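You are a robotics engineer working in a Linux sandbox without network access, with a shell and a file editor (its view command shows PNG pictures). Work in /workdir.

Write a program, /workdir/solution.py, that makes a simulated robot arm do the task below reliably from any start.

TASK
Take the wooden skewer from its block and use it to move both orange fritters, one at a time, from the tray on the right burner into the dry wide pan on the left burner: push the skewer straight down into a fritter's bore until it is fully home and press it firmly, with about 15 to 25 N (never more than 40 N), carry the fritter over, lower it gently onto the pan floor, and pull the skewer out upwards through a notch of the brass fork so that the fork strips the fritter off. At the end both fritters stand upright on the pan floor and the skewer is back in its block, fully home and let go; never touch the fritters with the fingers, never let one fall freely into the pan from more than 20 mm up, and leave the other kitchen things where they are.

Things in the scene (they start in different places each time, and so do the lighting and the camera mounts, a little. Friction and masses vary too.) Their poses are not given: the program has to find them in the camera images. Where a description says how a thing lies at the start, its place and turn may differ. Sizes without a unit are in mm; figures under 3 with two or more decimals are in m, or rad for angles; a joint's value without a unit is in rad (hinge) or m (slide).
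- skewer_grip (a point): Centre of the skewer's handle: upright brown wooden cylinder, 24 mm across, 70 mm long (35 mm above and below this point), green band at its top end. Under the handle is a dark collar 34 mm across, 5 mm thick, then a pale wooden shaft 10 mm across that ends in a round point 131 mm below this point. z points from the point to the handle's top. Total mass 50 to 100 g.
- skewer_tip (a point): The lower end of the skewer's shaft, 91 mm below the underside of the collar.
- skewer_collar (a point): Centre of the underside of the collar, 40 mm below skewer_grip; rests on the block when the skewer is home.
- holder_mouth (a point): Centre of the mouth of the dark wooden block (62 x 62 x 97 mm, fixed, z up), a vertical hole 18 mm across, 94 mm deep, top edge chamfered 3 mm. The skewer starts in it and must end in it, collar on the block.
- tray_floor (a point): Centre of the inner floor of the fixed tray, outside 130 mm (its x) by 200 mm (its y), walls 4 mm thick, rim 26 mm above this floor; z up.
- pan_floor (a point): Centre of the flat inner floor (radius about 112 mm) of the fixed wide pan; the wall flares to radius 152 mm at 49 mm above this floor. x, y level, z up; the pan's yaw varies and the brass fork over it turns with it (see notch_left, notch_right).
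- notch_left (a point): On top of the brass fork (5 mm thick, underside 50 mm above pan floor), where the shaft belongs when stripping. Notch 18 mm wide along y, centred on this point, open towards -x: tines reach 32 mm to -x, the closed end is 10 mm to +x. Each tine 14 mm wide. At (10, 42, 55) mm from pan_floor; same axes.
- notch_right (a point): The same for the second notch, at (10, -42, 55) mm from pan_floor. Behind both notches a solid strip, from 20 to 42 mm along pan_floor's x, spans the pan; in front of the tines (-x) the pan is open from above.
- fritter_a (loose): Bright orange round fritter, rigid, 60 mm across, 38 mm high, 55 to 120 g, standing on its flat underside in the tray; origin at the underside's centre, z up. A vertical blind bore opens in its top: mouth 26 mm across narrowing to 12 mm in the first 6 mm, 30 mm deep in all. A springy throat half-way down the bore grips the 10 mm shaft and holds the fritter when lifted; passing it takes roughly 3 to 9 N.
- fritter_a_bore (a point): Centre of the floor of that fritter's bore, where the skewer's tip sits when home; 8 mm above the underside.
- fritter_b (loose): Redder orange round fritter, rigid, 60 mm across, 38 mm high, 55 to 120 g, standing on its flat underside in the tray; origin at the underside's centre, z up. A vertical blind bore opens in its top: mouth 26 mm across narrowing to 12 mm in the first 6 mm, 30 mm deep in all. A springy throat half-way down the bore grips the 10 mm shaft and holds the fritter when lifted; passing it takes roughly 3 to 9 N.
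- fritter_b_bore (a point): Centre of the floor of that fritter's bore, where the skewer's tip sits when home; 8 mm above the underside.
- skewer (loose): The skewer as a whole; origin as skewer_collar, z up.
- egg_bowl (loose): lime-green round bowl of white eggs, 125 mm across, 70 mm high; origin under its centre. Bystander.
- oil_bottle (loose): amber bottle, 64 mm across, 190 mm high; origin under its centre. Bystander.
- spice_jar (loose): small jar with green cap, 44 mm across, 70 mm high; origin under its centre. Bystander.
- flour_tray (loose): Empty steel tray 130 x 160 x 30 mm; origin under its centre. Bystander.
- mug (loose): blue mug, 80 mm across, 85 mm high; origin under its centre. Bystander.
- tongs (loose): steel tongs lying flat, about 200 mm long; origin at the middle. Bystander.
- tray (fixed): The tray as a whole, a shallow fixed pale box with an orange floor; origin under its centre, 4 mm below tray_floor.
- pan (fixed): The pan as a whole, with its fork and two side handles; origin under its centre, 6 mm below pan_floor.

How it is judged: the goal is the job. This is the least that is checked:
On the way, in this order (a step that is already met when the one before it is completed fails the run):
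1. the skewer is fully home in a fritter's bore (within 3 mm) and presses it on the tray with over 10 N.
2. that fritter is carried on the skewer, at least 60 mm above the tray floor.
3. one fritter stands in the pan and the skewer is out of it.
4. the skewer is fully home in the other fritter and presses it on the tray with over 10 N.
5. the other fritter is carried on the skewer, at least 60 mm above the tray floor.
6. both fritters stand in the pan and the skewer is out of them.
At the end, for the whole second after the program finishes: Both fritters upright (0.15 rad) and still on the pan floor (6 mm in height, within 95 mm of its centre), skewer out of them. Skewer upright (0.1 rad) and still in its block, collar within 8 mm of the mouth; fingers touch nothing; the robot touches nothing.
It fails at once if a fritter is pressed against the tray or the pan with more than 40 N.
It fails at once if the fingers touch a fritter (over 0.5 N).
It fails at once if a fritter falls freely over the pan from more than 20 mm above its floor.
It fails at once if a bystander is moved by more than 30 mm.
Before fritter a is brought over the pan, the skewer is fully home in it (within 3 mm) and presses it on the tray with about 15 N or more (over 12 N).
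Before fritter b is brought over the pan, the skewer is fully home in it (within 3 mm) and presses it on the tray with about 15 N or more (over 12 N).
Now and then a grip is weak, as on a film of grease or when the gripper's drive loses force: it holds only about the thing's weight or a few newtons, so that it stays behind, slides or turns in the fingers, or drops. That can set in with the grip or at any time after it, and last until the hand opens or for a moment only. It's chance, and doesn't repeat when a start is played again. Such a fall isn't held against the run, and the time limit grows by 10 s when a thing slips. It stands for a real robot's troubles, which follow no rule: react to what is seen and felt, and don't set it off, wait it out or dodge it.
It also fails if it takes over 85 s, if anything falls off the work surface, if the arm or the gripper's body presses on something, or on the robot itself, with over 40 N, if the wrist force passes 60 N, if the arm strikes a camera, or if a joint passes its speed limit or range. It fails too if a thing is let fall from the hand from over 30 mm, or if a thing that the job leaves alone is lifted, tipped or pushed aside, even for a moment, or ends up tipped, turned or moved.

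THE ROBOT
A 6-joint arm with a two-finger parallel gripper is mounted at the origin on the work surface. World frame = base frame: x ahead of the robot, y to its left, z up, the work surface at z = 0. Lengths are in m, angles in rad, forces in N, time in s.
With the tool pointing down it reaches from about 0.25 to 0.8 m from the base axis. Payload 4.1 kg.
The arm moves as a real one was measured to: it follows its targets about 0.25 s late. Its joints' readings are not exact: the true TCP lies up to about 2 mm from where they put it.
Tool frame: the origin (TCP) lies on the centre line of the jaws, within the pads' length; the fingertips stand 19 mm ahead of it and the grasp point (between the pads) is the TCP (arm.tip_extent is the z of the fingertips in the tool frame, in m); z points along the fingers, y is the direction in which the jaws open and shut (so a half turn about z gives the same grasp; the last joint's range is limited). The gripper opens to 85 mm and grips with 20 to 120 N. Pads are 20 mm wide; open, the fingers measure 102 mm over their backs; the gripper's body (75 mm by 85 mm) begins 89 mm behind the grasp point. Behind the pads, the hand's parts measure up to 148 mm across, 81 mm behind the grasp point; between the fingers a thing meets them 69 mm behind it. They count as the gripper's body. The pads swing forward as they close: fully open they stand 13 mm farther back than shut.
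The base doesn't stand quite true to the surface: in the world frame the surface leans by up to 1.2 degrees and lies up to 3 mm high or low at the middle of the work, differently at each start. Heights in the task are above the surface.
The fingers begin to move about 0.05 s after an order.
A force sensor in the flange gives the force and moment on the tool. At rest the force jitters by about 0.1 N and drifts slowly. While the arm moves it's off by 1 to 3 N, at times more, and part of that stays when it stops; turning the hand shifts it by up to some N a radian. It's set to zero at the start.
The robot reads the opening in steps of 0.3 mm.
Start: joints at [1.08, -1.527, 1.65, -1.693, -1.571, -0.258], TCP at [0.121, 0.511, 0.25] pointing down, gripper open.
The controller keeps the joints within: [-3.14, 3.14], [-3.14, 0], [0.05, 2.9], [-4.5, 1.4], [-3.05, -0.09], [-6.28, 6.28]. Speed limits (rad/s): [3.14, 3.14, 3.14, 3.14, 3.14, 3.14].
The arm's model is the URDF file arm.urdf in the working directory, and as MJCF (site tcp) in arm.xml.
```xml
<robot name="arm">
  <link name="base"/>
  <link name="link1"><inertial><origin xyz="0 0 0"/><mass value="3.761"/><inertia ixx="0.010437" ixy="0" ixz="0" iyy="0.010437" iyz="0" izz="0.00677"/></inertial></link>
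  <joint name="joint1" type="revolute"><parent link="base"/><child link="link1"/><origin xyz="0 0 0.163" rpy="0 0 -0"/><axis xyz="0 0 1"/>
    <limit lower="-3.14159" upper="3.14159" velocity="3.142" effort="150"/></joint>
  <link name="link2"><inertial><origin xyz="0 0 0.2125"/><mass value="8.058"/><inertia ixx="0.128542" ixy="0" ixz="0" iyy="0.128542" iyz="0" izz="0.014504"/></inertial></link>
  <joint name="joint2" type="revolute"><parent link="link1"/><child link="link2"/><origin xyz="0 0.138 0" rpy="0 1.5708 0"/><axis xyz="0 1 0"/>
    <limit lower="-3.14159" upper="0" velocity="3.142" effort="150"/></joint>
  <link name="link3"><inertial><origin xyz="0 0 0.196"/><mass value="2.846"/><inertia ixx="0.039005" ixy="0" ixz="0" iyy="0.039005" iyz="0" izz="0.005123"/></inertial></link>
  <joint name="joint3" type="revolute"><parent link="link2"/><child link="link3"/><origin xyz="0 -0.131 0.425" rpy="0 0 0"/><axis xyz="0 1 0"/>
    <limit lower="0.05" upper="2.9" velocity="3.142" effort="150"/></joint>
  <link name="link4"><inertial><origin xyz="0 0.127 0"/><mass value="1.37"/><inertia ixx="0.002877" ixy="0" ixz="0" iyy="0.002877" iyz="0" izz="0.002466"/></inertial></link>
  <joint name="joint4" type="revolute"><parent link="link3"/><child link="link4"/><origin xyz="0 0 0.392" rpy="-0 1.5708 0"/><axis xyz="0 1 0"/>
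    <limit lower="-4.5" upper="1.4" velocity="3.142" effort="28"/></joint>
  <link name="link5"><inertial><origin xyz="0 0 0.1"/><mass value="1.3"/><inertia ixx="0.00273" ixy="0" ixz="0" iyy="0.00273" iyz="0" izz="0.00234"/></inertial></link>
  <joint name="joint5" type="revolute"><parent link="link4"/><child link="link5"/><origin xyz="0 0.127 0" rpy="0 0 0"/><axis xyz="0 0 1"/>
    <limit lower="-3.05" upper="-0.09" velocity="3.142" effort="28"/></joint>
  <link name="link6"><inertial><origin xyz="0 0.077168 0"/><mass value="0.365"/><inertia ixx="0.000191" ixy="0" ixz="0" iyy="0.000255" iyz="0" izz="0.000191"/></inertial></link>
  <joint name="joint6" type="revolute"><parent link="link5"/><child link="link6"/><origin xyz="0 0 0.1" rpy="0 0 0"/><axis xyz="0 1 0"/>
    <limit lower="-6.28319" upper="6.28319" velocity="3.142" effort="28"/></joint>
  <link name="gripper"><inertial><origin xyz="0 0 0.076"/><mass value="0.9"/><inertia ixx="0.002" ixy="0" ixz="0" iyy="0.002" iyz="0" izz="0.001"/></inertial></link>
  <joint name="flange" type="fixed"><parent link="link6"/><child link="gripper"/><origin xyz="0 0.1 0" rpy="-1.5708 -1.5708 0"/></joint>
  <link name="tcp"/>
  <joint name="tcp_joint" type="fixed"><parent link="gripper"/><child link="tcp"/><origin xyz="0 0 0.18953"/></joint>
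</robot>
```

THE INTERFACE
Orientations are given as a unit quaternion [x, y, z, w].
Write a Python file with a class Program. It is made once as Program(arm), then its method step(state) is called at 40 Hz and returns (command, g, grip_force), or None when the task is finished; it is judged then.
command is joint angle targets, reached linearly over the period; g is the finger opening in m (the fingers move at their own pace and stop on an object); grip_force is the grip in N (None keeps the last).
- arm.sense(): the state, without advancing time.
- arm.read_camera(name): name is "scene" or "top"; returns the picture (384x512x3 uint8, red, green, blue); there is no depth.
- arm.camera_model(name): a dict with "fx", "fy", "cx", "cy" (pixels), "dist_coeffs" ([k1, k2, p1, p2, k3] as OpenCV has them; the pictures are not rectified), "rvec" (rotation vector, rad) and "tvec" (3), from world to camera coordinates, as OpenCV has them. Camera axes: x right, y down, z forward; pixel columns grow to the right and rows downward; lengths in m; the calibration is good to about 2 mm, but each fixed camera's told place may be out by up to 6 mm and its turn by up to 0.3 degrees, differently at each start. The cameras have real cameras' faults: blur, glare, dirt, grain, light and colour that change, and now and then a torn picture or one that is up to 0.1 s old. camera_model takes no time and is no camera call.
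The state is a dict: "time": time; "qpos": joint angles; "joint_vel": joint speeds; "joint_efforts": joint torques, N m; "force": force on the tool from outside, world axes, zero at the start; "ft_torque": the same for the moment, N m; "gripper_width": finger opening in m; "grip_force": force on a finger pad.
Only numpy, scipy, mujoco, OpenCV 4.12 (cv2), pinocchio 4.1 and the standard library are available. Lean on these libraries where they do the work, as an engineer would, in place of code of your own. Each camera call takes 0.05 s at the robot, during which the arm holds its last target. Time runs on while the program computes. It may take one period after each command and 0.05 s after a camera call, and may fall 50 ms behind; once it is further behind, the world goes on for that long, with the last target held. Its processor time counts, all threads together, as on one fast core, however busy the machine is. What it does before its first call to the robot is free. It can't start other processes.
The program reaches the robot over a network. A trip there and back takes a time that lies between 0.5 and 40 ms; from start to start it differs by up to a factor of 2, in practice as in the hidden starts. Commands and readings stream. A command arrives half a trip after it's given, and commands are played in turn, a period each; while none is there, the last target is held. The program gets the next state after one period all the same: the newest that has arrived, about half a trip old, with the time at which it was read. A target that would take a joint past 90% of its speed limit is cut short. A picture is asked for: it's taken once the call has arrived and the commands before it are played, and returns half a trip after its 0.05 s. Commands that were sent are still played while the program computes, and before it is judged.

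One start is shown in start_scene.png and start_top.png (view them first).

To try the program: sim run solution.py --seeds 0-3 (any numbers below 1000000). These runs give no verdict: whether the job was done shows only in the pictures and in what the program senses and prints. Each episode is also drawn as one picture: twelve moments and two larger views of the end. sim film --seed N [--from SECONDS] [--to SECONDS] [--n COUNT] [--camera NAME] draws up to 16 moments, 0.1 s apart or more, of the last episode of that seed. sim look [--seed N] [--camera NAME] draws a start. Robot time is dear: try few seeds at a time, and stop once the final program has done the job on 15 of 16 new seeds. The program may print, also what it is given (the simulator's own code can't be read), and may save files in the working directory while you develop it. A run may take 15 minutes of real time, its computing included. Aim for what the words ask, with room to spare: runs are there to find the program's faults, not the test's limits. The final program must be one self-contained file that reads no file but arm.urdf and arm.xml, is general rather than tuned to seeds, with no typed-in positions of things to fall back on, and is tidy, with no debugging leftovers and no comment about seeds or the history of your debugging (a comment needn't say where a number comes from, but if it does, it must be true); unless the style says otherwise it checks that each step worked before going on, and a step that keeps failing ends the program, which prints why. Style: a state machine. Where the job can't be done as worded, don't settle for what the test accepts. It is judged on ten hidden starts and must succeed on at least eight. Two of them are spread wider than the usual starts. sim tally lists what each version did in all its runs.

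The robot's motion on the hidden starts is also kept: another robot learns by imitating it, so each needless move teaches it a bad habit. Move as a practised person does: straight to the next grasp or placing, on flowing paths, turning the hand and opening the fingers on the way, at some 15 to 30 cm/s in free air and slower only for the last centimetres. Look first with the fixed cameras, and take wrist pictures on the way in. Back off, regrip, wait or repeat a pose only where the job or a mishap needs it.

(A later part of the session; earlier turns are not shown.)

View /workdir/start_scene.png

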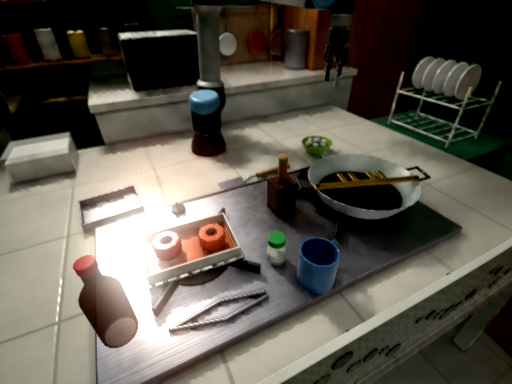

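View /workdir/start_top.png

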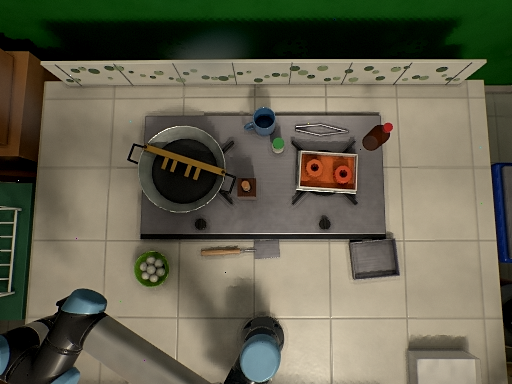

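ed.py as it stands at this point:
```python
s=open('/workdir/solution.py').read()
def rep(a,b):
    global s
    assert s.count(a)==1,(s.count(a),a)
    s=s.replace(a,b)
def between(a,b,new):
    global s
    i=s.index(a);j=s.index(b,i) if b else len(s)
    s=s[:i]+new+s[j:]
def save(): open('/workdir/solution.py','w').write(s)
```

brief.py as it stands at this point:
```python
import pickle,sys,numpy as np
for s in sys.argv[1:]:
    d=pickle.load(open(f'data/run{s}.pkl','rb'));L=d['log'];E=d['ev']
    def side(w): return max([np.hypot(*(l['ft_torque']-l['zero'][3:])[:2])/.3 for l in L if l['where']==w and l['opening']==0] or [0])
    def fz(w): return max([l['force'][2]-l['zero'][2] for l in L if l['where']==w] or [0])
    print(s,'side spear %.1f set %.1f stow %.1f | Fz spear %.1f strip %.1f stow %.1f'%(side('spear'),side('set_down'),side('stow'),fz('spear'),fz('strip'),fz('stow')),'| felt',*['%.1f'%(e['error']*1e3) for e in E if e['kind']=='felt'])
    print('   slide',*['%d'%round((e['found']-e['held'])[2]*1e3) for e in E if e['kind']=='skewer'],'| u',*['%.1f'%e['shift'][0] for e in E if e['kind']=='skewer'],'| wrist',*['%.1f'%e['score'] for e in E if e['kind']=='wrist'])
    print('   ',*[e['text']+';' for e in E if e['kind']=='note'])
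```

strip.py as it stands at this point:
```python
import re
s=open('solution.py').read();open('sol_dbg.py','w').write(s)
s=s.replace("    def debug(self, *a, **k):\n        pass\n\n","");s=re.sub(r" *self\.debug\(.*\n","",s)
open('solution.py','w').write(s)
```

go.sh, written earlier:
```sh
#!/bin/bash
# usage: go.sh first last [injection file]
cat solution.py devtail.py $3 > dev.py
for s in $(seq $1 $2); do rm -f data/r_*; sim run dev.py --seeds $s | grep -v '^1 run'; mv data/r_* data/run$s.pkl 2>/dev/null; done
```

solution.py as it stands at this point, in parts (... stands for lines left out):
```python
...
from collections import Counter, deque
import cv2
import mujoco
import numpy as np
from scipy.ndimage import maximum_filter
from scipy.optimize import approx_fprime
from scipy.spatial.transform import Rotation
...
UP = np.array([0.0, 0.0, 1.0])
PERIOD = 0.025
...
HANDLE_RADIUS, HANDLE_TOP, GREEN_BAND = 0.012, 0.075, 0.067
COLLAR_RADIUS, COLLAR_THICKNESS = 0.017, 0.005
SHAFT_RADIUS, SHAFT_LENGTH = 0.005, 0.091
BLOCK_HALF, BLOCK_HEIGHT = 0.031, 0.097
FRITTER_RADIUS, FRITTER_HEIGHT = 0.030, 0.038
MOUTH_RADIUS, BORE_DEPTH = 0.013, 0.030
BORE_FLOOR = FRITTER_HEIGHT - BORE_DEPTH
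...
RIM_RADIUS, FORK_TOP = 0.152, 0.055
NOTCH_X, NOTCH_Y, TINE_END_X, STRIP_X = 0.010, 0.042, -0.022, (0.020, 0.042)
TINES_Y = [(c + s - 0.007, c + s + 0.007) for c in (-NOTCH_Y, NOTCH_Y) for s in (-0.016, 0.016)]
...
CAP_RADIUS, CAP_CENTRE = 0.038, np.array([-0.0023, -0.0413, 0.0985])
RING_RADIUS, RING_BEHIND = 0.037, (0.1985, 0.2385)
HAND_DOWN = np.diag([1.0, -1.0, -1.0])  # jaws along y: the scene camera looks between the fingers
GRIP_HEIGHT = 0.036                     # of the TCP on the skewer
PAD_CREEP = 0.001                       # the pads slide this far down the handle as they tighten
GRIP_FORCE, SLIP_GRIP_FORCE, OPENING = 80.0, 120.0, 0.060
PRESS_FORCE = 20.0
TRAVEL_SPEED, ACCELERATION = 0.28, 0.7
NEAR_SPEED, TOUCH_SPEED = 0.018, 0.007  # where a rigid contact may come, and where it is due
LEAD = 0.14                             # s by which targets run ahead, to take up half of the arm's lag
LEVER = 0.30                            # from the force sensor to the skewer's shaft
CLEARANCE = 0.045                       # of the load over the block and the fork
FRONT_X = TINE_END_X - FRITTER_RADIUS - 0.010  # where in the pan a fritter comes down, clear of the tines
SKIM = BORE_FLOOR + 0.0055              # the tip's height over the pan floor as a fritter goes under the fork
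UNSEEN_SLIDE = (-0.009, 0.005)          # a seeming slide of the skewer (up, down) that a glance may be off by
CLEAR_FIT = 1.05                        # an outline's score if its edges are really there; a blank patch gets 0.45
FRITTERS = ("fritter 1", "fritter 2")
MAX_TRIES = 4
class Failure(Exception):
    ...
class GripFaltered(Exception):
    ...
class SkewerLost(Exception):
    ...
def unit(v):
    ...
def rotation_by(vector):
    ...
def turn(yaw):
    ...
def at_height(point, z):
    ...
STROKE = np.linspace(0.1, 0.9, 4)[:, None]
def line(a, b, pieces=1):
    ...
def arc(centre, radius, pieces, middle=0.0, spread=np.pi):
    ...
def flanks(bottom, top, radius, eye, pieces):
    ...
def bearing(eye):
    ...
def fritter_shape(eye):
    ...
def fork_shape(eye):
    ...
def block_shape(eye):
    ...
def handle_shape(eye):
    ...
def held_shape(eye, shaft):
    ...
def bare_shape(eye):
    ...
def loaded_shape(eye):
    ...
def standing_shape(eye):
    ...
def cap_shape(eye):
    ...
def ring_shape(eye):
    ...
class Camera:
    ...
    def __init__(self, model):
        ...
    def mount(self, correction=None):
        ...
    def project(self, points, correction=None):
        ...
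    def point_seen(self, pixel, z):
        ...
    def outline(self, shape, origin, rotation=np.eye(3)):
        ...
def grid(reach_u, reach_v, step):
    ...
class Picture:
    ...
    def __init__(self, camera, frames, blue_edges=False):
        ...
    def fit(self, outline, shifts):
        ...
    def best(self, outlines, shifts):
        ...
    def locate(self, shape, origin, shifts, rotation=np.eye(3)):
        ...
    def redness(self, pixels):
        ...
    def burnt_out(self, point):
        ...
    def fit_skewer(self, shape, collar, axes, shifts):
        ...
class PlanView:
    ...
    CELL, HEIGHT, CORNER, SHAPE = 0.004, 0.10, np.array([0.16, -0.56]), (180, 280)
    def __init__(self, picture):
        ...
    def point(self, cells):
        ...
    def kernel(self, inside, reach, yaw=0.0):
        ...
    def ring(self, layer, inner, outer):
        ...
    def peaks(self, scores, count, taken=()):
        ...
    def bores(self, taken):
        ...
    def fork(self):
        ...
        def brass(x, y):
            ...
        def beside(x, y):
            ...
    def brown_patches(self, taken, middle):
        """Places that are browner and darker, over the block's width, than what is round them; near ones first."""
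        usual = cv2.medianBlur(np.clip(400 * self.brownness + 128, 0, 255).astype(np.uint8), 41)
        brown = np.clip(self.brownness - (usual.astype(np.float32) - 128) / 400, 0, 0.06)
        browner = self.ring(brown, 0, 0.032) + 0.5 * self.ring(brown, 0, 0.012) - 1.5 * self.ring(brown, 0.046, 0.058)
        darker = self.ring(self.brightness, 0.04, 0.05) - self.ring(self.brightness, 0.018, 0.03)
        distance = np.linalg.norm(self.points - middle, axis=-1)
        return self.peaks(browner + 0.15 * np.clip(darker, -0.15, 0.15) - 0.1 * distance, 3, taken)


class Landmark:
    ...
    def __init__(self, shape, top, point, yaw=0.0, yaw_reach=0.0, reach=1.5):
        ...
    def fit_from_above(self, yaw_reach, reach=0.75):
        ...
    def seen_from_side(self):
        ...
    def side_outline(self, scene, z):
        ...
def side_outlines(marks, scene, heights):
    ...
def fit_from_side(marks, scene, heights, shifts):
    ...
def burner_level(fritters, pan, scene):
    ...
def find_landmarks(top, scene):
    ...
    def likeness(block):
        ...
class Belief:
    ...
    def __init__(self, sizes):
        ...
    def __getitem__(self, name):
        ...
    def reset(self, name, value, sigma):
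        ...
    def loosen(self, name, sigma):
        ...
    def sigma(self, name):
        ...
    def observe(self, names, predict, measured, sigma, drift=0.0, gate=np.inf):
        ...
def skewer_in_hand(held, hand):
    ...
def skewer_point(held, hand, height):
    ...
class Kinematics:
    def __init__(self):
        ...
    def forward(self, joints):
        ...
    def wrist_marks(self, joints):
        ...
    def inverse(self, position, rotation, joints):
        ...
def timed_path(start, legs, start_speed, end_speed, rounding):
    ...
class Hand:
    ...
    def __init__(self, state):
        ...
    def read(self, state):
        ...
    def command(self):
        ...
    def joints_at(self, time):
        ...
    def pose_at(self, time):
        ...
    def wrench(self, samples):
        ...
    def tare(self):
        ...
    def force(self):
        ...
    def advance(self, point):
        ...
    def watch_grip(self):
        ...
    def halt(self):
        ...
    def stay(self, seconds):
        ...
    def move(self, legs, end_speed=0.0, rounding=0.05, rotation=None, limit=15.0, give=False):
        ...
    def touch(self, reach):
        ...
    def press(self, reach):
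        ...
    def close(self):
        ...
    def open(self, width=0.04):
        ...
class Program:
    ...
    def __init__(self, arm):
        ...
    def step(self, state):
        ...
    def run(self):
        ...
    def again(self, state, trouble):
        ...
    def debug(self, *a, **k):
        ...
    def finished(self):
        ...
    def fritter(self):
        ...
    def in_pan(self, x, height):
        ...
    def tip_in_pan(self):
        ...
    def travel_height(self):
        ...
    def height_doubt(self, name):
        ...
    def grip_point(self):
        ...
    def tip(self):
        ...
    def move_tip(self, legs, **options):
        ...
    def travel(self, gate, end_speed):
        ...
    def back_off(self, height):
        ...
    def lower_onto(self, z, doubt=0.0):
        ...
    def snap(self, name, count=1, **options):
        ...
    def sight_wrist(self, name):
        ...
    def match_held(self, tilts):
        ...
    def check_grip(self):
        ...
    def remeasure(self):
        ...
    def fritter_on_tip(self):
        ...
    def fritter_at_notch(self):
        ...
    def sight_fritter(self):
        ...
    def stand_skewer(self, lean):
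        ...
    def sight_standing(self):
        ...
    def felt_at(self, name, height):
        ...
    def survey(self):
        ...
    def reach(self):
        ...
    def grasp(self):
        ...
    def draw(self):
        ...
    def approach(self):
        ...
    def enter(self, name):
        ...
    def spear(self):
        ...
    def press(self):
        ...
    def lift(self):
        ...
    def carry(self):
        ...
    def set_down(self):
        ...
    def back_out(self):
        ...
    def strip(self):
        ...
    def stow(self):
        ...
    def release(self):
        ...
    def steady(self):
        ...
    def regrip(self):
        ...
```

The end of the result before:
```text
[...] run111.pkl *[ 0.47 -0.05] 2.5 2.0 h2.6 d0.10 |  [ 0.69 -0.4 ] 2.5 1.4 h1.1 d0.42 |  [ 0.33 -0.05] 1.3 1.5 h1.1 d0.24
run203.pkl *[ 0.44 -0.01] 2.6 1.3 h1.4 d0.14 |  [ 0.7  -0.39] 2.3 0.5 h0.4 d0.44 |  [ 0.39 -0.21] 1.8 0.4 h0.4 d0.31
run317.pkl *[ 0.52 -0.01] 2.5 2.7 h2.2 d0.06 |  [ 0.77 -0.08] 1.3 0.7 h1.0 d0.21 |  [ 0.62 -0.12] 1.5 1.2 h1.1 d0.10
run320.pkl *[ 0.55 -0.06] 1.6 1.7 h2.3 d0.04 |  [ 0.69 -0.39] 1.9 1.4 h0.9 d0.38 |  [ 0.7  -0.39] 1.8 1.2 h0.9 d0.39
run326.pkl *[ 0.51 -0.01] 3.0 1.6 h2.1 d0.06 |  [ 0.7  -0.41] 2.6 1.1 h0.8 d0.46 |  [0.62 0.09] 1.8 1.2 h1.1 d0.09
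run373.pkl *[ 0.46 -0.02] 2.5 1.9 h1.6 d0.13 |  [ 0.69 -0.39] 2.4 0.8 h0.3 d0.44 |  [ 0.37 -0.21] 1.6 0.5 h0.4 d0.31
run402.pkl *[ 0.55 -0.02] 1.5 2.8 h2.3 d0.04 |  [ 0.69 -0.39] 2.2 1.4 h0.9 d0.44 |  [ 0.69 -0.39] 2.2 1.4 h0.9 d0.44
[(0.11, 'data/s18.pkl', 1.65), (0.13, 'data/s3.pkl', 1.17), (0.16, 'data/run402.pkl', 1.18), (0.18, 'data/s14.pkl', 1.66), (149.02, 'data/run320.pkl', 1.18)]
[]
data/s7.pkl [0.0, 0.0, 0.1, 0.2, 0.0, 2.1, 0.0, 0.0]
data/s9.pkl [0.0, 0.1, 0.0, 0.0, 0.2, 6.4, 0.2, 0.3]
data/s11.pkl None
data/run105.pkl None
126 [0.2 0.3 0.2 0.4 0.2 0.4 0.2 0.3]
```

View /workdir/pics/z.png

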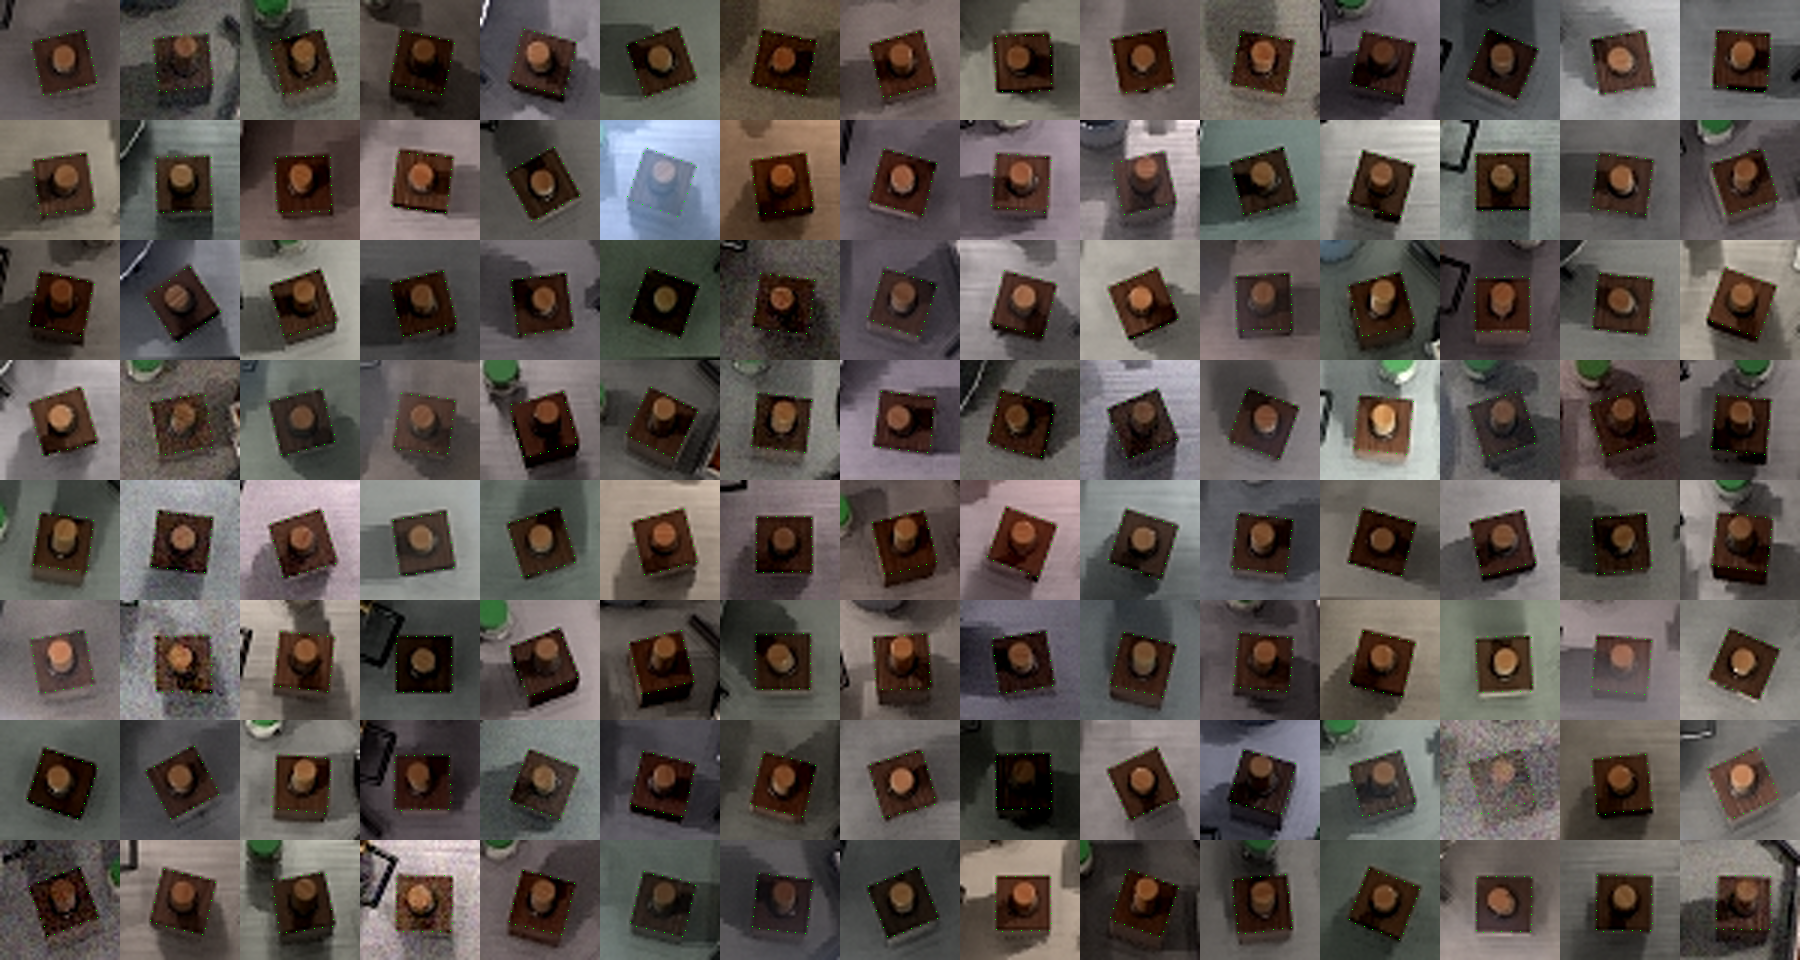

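```bash
cd /workdir && python - <<'E'
from ed import *
rep("- 0.1 * distance, 3, taken)","- 0.1 * distance, 2, taken)")
save()
E
for s in 320 412 368; do ./go.sh $s $s; python brief.py $s; done
```

```text
seed 320: ran (38.2 s, 0.48 s of it while the program computed)
  peaks (forces smoothed over 0.04 s; joint_speed as a share of its limit): {'wrist_N': 18.78, 'joint_speed': 0.22}
    Done: both fritters are in the pan and the skewer is in its block.
320 side spear 1.1 set 0.4 stow 1.2 | Fz spear 3.8 strip 6.5 stow 4.5 | felt -1.6 0.0 -1.0 -0.5 1.1
   slide -5 -3 -4 -2 -4 -2 -3 -1 -4 -2 | u -0.2 -0.2 -0.2 0.4 -0.2 0.0 0.0 -0.4 0.2 -0.6 | wrist 0.9 2.3
    in tray 1.01 on skewer 1.79; in tray 0.96 on skewer 1.64; standing 2.09 [0. 0.];
seed 412: ran (37.44 s, 0.5 s of it while the program computed)
  peaks (forces smoothed over 0.04 s; joint_speed as a share of its limit): {'wrist_N': 18.85, 'joint_speed': 0.24}
    Done: both fritters are in the pan and the skewer is in its block.
412 side spear 1.7 set 0.5 stow 0.3 | Fz spear 3.4 strip 6.9 stow 2.0 | felt 1.8 -1.7 0.1 -1.2 1.0
   slide 1 1 -2 1 -1 -1 1 -1 -1 -1 | u -0.6 -0.2 -0.6 0.2 0.0 0.2 0.2 0.0 0.0 -0.6 | wrist 1.2 1.7
    in tray 0.77 on skewer 1.13; in tray 0.91 on skewer 1.71; standing 1.61 [-0.5 -0.5];
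seed 368: ran (38.65 s, 0.47 s of it while the program computed)
  peaks (forces smoothed over 0.04 s; joint_speed as a share of its limit): {'wrist_N': 19.46, 'joint_speed': 0.24}
    Done: both fritters are in the pan and the skewer is in its block.
368 side spear 2.3 set 0.5 stow 0.4 | Fz spear 3.2 strip 7.5 stow 2.0 | felt -4.0 -0.7 -1.4 -0.7 1.2
   slide -5 -3 -5 -2 -2 -2 1 -1 -3 -1 | u -0.8 -0.8 -0.4 0.4 0.4 0.0 -0.4 -0.4 0.0 -0.4 | wrist 1.2 2.2
    in tray 1.12 on skewer 1.73; in tray 1.00 on skewer 1.63; standing 2.05 [0. 0.];
```

```bash
cd /workdir && python strip.py && awk 'length>120' solution.py; grep -n -i -e debug -e seed solution.py; md5sum solution.py; sim run solution.py --seeds 500-503; sim run solution.py --seeds 504-507
```

```text
12d0f30220c3d70ef2fb20b799247d4c  solution.py
seed 500: ran (37.92 s, 0.5 s of it while the program computed)
  peaks (forces smoothed over 0.04 s; joint_speed as a share of its limit): {'wrist_N': 18.63, 'joint_speed': 0.25}
  printed:
    Done: both fritters are in the pan and the skewer is in its block.
seed 501: ran (38.46 s, 0.51 s of it while the program computed)
  peaks (forces smoothed over 0.04 s; joint_speed as a share of its limit): {'wrist_N': 18.85, 'joint_speed': 0.25}
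  printed:
    Done: both fritters are in the pan and the skewer is in its block.
seed 502: ran (38.45 s, 0.5 s of it while the program computed)
  peaks (forces smoothed over 0.04 s; joint_speed as a share of its limit): {'wrist_N': 18.77, 'joint_speed': 0.22}
  printed:
    Done: both fritters are in the pan and the skewer is in its block.
seed 503: ran (37.27 s, 0.5 s of it while the program computed)
  peaks (forces smoothed over 0.04 s; joint_speed as a share of its limit): {'wrist_N': 18.67, 'joint_speed': 0.23}
  printed:
    Done: both fritters are in the pan and the skewer is in its block.
seed 500 drawn, picture: /workdir/pics/film_79_500.png
seed 501 drawn, picture: /workdir/pics/film_79_501.png
seed 502 drawn, picture: /workdir/pics/film_79_502.png
seed 503 drawn, picture: /workdir/pics/film_79_503.png
4 run
seed 504: ran (39.1 s, 0.5 s of it while the program computed)
  peaks (forces smoothed over 0.04 s; joint_speed as a share of its limit): {'wrist_N': 18.8, 'joint_speed': 0.24}
  printed:
    At 5.0 s the grip faltered.
    At 5.4 s the grip is too weak to take the skewer.
    Done: both fritters are in the pan and the skewer is in its block.
seed 505: ran (41.78 s, 0.51 s of it while the program computed)
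  peaks (forces smoothed over 0.04 s; joint_speed as a share of its limit): {'wrist_N': 19.09, 'joint_speed': 0.22}
  printed:
    At 5.0 s the grip faltered.
    At 5.4 s the grip is too weak to take the skewer.
    Done: both fritters are in the pan and the skewer is in its block.
seed 506: ran (37.38 s, 0.5 s of it while the program computed)
  peaks (forces smoothed over 0.04 s; joint_speed as a share of its limit): {'wrist_N': 19.08, 'joint_speed': 0.24}
  printed:
    Done: both fritters are in the pan and the skewer is in its block.
seed 507: ran (37.83 s, 0.47 s of it while the program computed)
  peaks (forces smoothed over 0.04 s; joint_speed as a share of its limit): {'wrist_N': 18.96, 'joint_speed': 0.22}
  printed:
    Done: both fritters are in the pan and the skewer is in its block.
seed 504 drawn, picture: /workdir/pics/film_83_504.png
seed 505 drawn, picture: /workdir/pics/film_83_505.png
seed 506 drawn, picture: /workdir/pics/film_83_506.png
seed 507 drawn, picture: /workdir/pics/film_83_507.png
4 run
```

```bash
cd /workdir && sim run solution.py --seeds 508-511; sim run solution.py --seeds 512-515; python - <<'E'
import cv2,glob,numpy as np
for a,name in ((500,'a'),(508,'b')):
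    T=[]
    for s in range(a,a+8):
        im=cv2.imread(sorted(glob.glob(f'pics/film_*_{s}.png'))[-1])[675:]
        k=np.hstack([im[110:300,130:470],im[140:330,780:1120]]);k=cv2.resize(k,None,fx=1.45,fy=1.45,interpolation=cv2.INTER_CUBIC)
        T.append(cv2.putText(k,str(s),(5,22),0,.7,(0,255,255),2))
    cv2.imwrite(f'pics/end_{name}.png',np.vstack([np.hstack(T[i:i+2]) for i in range(0,8,2)]))
E
```

View /workdir/pics/end_a.png

View /workdir/pics/end_b.png

```text
seed 508: ran (37.87 s, 0.52 s of it while the program computed)
  peaks (forces smoothed over 0.04 s; joint_speed as a share of its limit): {'wrist_N': 19.09, 'joint_speed': 0.25}
  printed:
    Done: both fritters are in the pan and the skewer is in its block.
seed 509: ran (39.13 s, 0.5 s of it while the program computed)
  peaks (forces smoothed over 0.04 s; joint_speed as a share of its limit): {'wrist_N': 19.12, 'joint_speed': 0.25}
  printed:
    Done: both fritters are in the pan and the skewer is in its block.
seed 510: ran (37.95 s, 0.48 s of it while the program computed)
  peaks (forces smoothed over 0.04 s; joint_speed as a share of its limit): {'wrist_N': 19.19, 'joint_speed': 0.24}
  printed:
    The fritter is off the skewer, but cannot be made out under the fork.
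    Done: both fritters are in the pan and the skewer is in its block.
seed 511: ran (37.13 s, 0.46 s of it while the program computed)
  peaks (forces smoothed over 0.04 s; joint_speed as a share of its limit): {'wrist_N': 19.04, 'joint_speed': 0.23}
  printed:
    Done: both fritters are in the pan and the skewer is in its block.
seed 508 drawn, picture: /workdir/pics/film_87_508.png
seed 509 drawn, picture: /workdir/pics/film_87_509.png
seed 510 drawn, picture: /workdir/pics/film_87_510.png
seed 511 drawn, picture: /workdir/pics/film_87_511.png
4 run
seed 512: ran (38.08 s, 0.7 s of it while the program computed)
  peaks (forces smoothed over 0.04 s; joint_speed as a share of its limit): {'wrist_N': 19.03, 'joint_speed': 0.22}
  printed:
    Done: both fritters are in the pan and the skewer is in its block.
seed 513: ran (36.78 s, 0.53 s of it while the program computed)
  peaks (forces smoothed over 0.04 s; joint_speed as a share of its limit): {'wrist_N': 18.94, 'joint_speed': 0.23}
  printed:
    Done: both fritters are in the pan and the skewer is in its block.
seed 514: ran (38.19 s, 0.48 s of it while the program computed)
  peaks (forces smoothed over 0.04 s; joint_speed as a share of its limit): {'wrist_N': 18.91, 'joint_speed': 0.25}
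  printed:
    Done: both fritters are in the pan and the skewer is in its block.
seed 515: ran (37.26 s, 0.38 s of it while the program computed)
  peaks (forces smoothed over 0.04 s; joint_speed as a share of its limit): {'wrist_N': 18.68, 'joint_speed': 0.23}
  printed:
    Done: both fritters are in the pan and the skewer is in its block.
seed 512 drawn, picture: /workdir/pics/film_91_512.png
seed 513 drawn, picture: /workdir/pics/film_91_513.png
seed 514 drawn, picture: /workdir/pics/film_91_514.png
seed 515 drawn, picture: /workdir/pics/film_91_515.png
4 run
```

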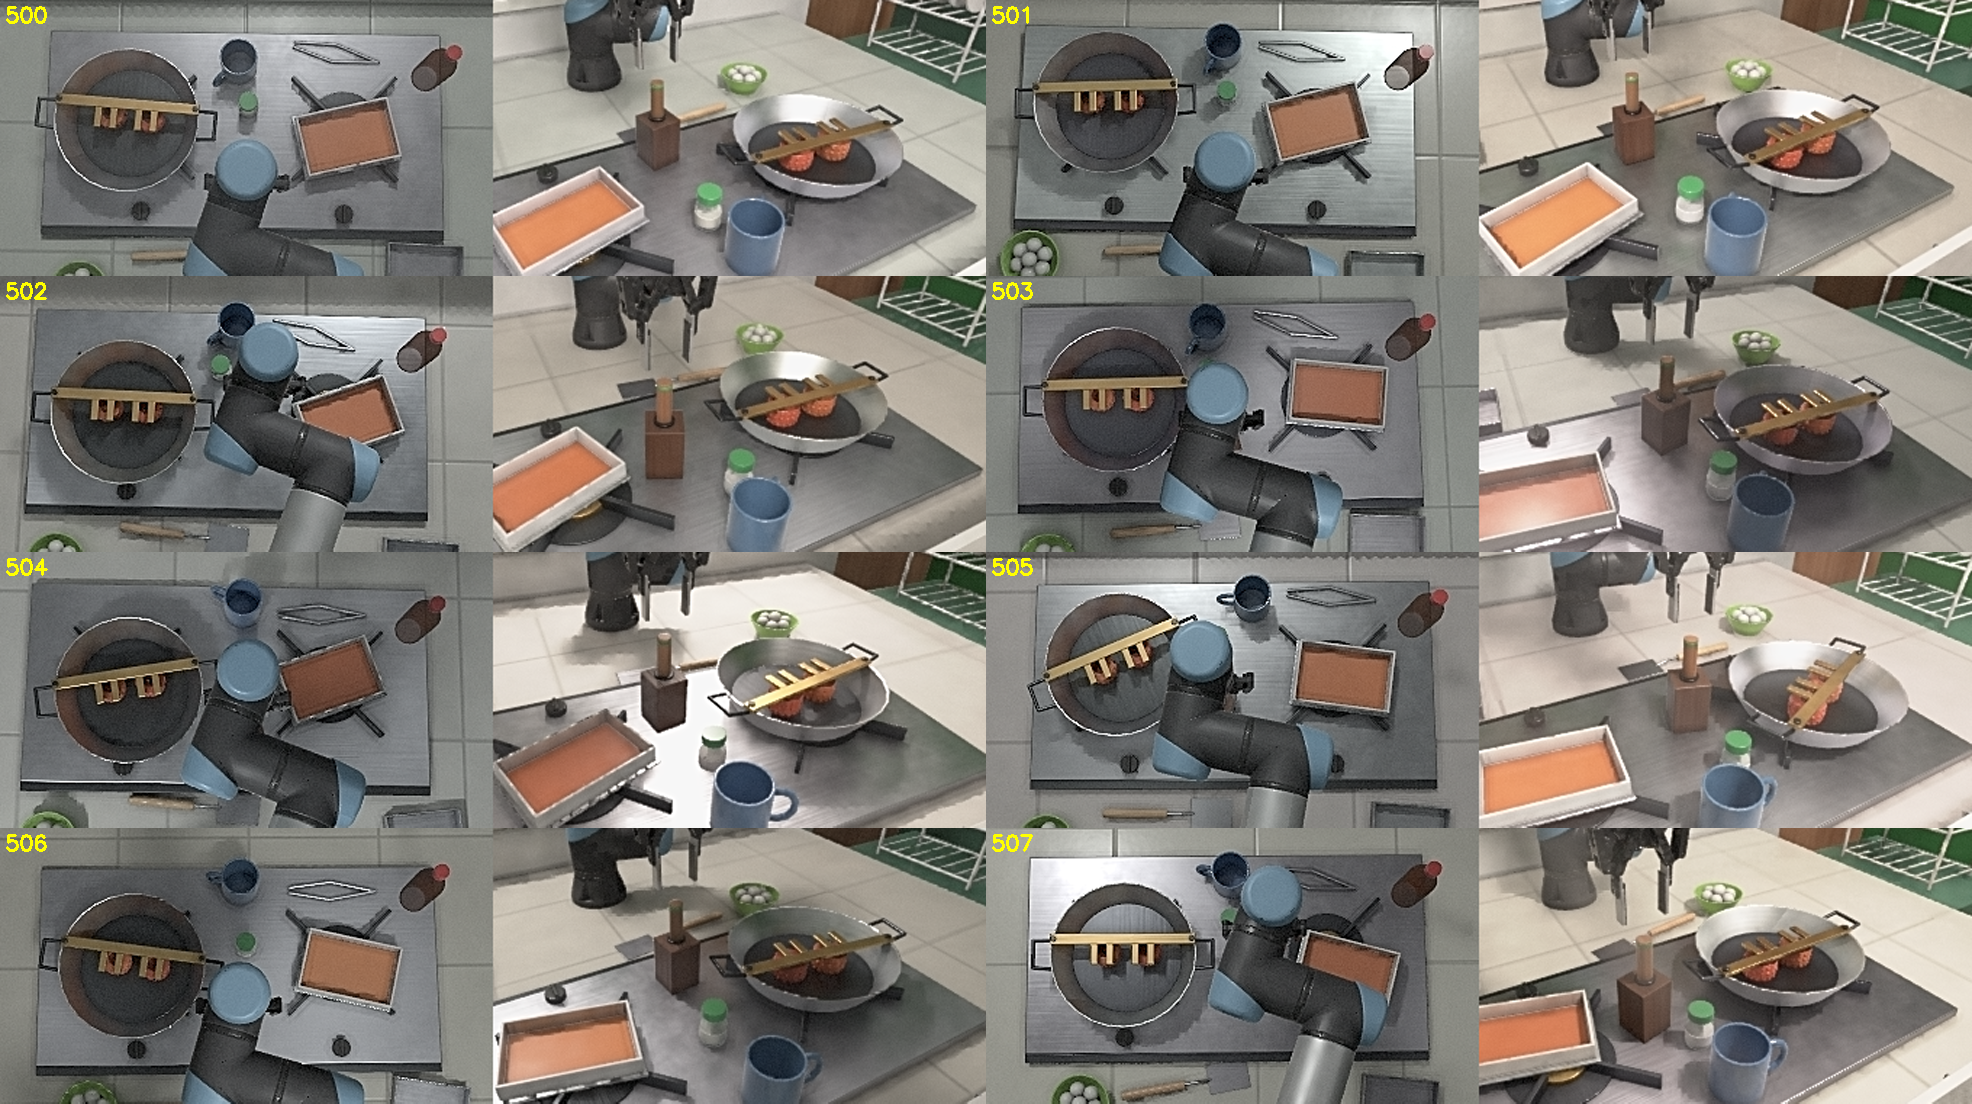

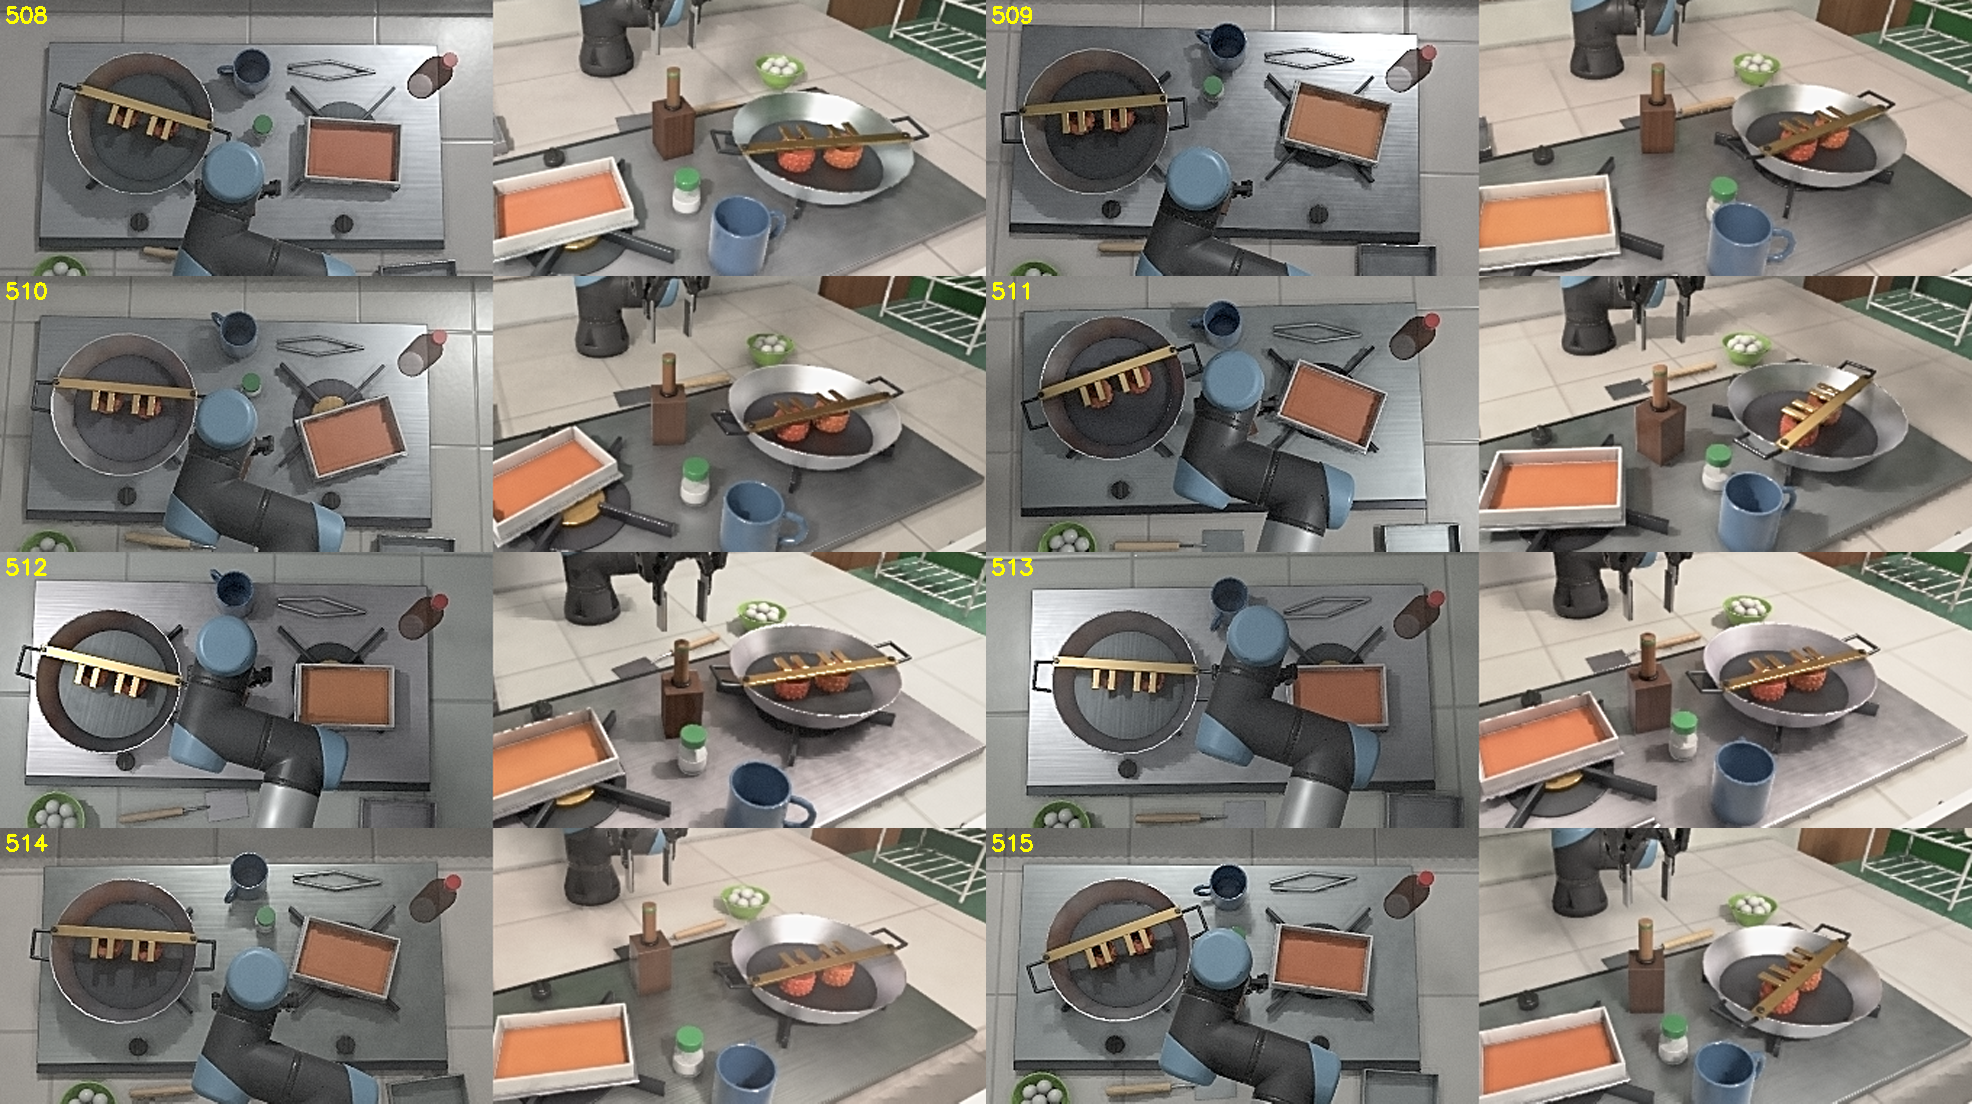

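```bash
cd /workdir && sim tally | tail -12; md5sum solution.py; wc -l solution.py; grep -n "open(\|import " solution.py
```

```text
version 13, dev.py: 1 runs, on seeds 19; peak wrist force 19 N, highest fall 102 mm, largest shift of a thing to be left alone 0 mm
version 14, dev.py: 1 runs, on seeds 20; peak wrist force 19 N, highest fall 4 mm, largest shift of a thing to be left alone 0 mm
version 15, dev.py: 1 runs, on seeds 21; peak wrist force 19 N, highest fall 4 mm, largest shift of a thing to be left alone 0 mm
version 16, dev.py: 1 runs, on seeds 22; peak wrist force 21 N, highest fall 31 mm, largest shift of a thing to be left alone 0 mm
version 17, dev.py: 1 runs, on seeds 23; peak wrist force 34 N, highest fall 5 mm, largest shift of a thing to be left alone 0 mm
version 18, dev.py: 1 runs, on seeds 24; peak wrist force 20 N, highest fall 3 mm, largest shift of a thing to be left alone 0 mm
version 19, solution.py: 4 runs, on seeds 200-203; peak wrist force 36 N, highest fall 6 mm, largest shift of a thing to be left alone 0 mm
version 20, dev.py: 1 runs, on seeds 203; peak wrist force 46 N, highest fall 0 mm, largest shift of a thing to be left alone 0 mm
version 21, dev.py: 3 runs, on seeds 203,317,326; peak wrist force 19 N, highest fall 6 mm, largest shift of a thing to be left alone 0 mm
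version 22, dev.py: 4 runs, on seeds 317,320,373,402; peak wrist force 19 N, highest fall 6 mm, largest shift of a thing to be left alone 0 mm
version 23, dev.py: 3 runs, on seeds 320,368,412; peak wrist force 20 N, highest fall 6 mm, largest shift of a thing to be left alone 0 mm
version 24, solution.py as it stands: 16 runs, on seeds 500-515; peak wrist force 19 N, highest fall 6 mm, largest shift of a thing to be left alone 0 mm
12d0f30220c3d70ef2fb20b799247d4c  solution.py
1228 solution.py
8:from collections import Counter, deque
10:import cv2
11:import mujoco
12:import numpy as np
13:from scipy.ndimage import maximum_filter
14:from scipy.optimize import approx_fprime
15:from scipy.spatial.transform import Rotation
723:    def open(self, width=0.04):
1210:        yield from self.hand.open()
1223:        yield from self.hand.open(OPENING - 0.005)
```

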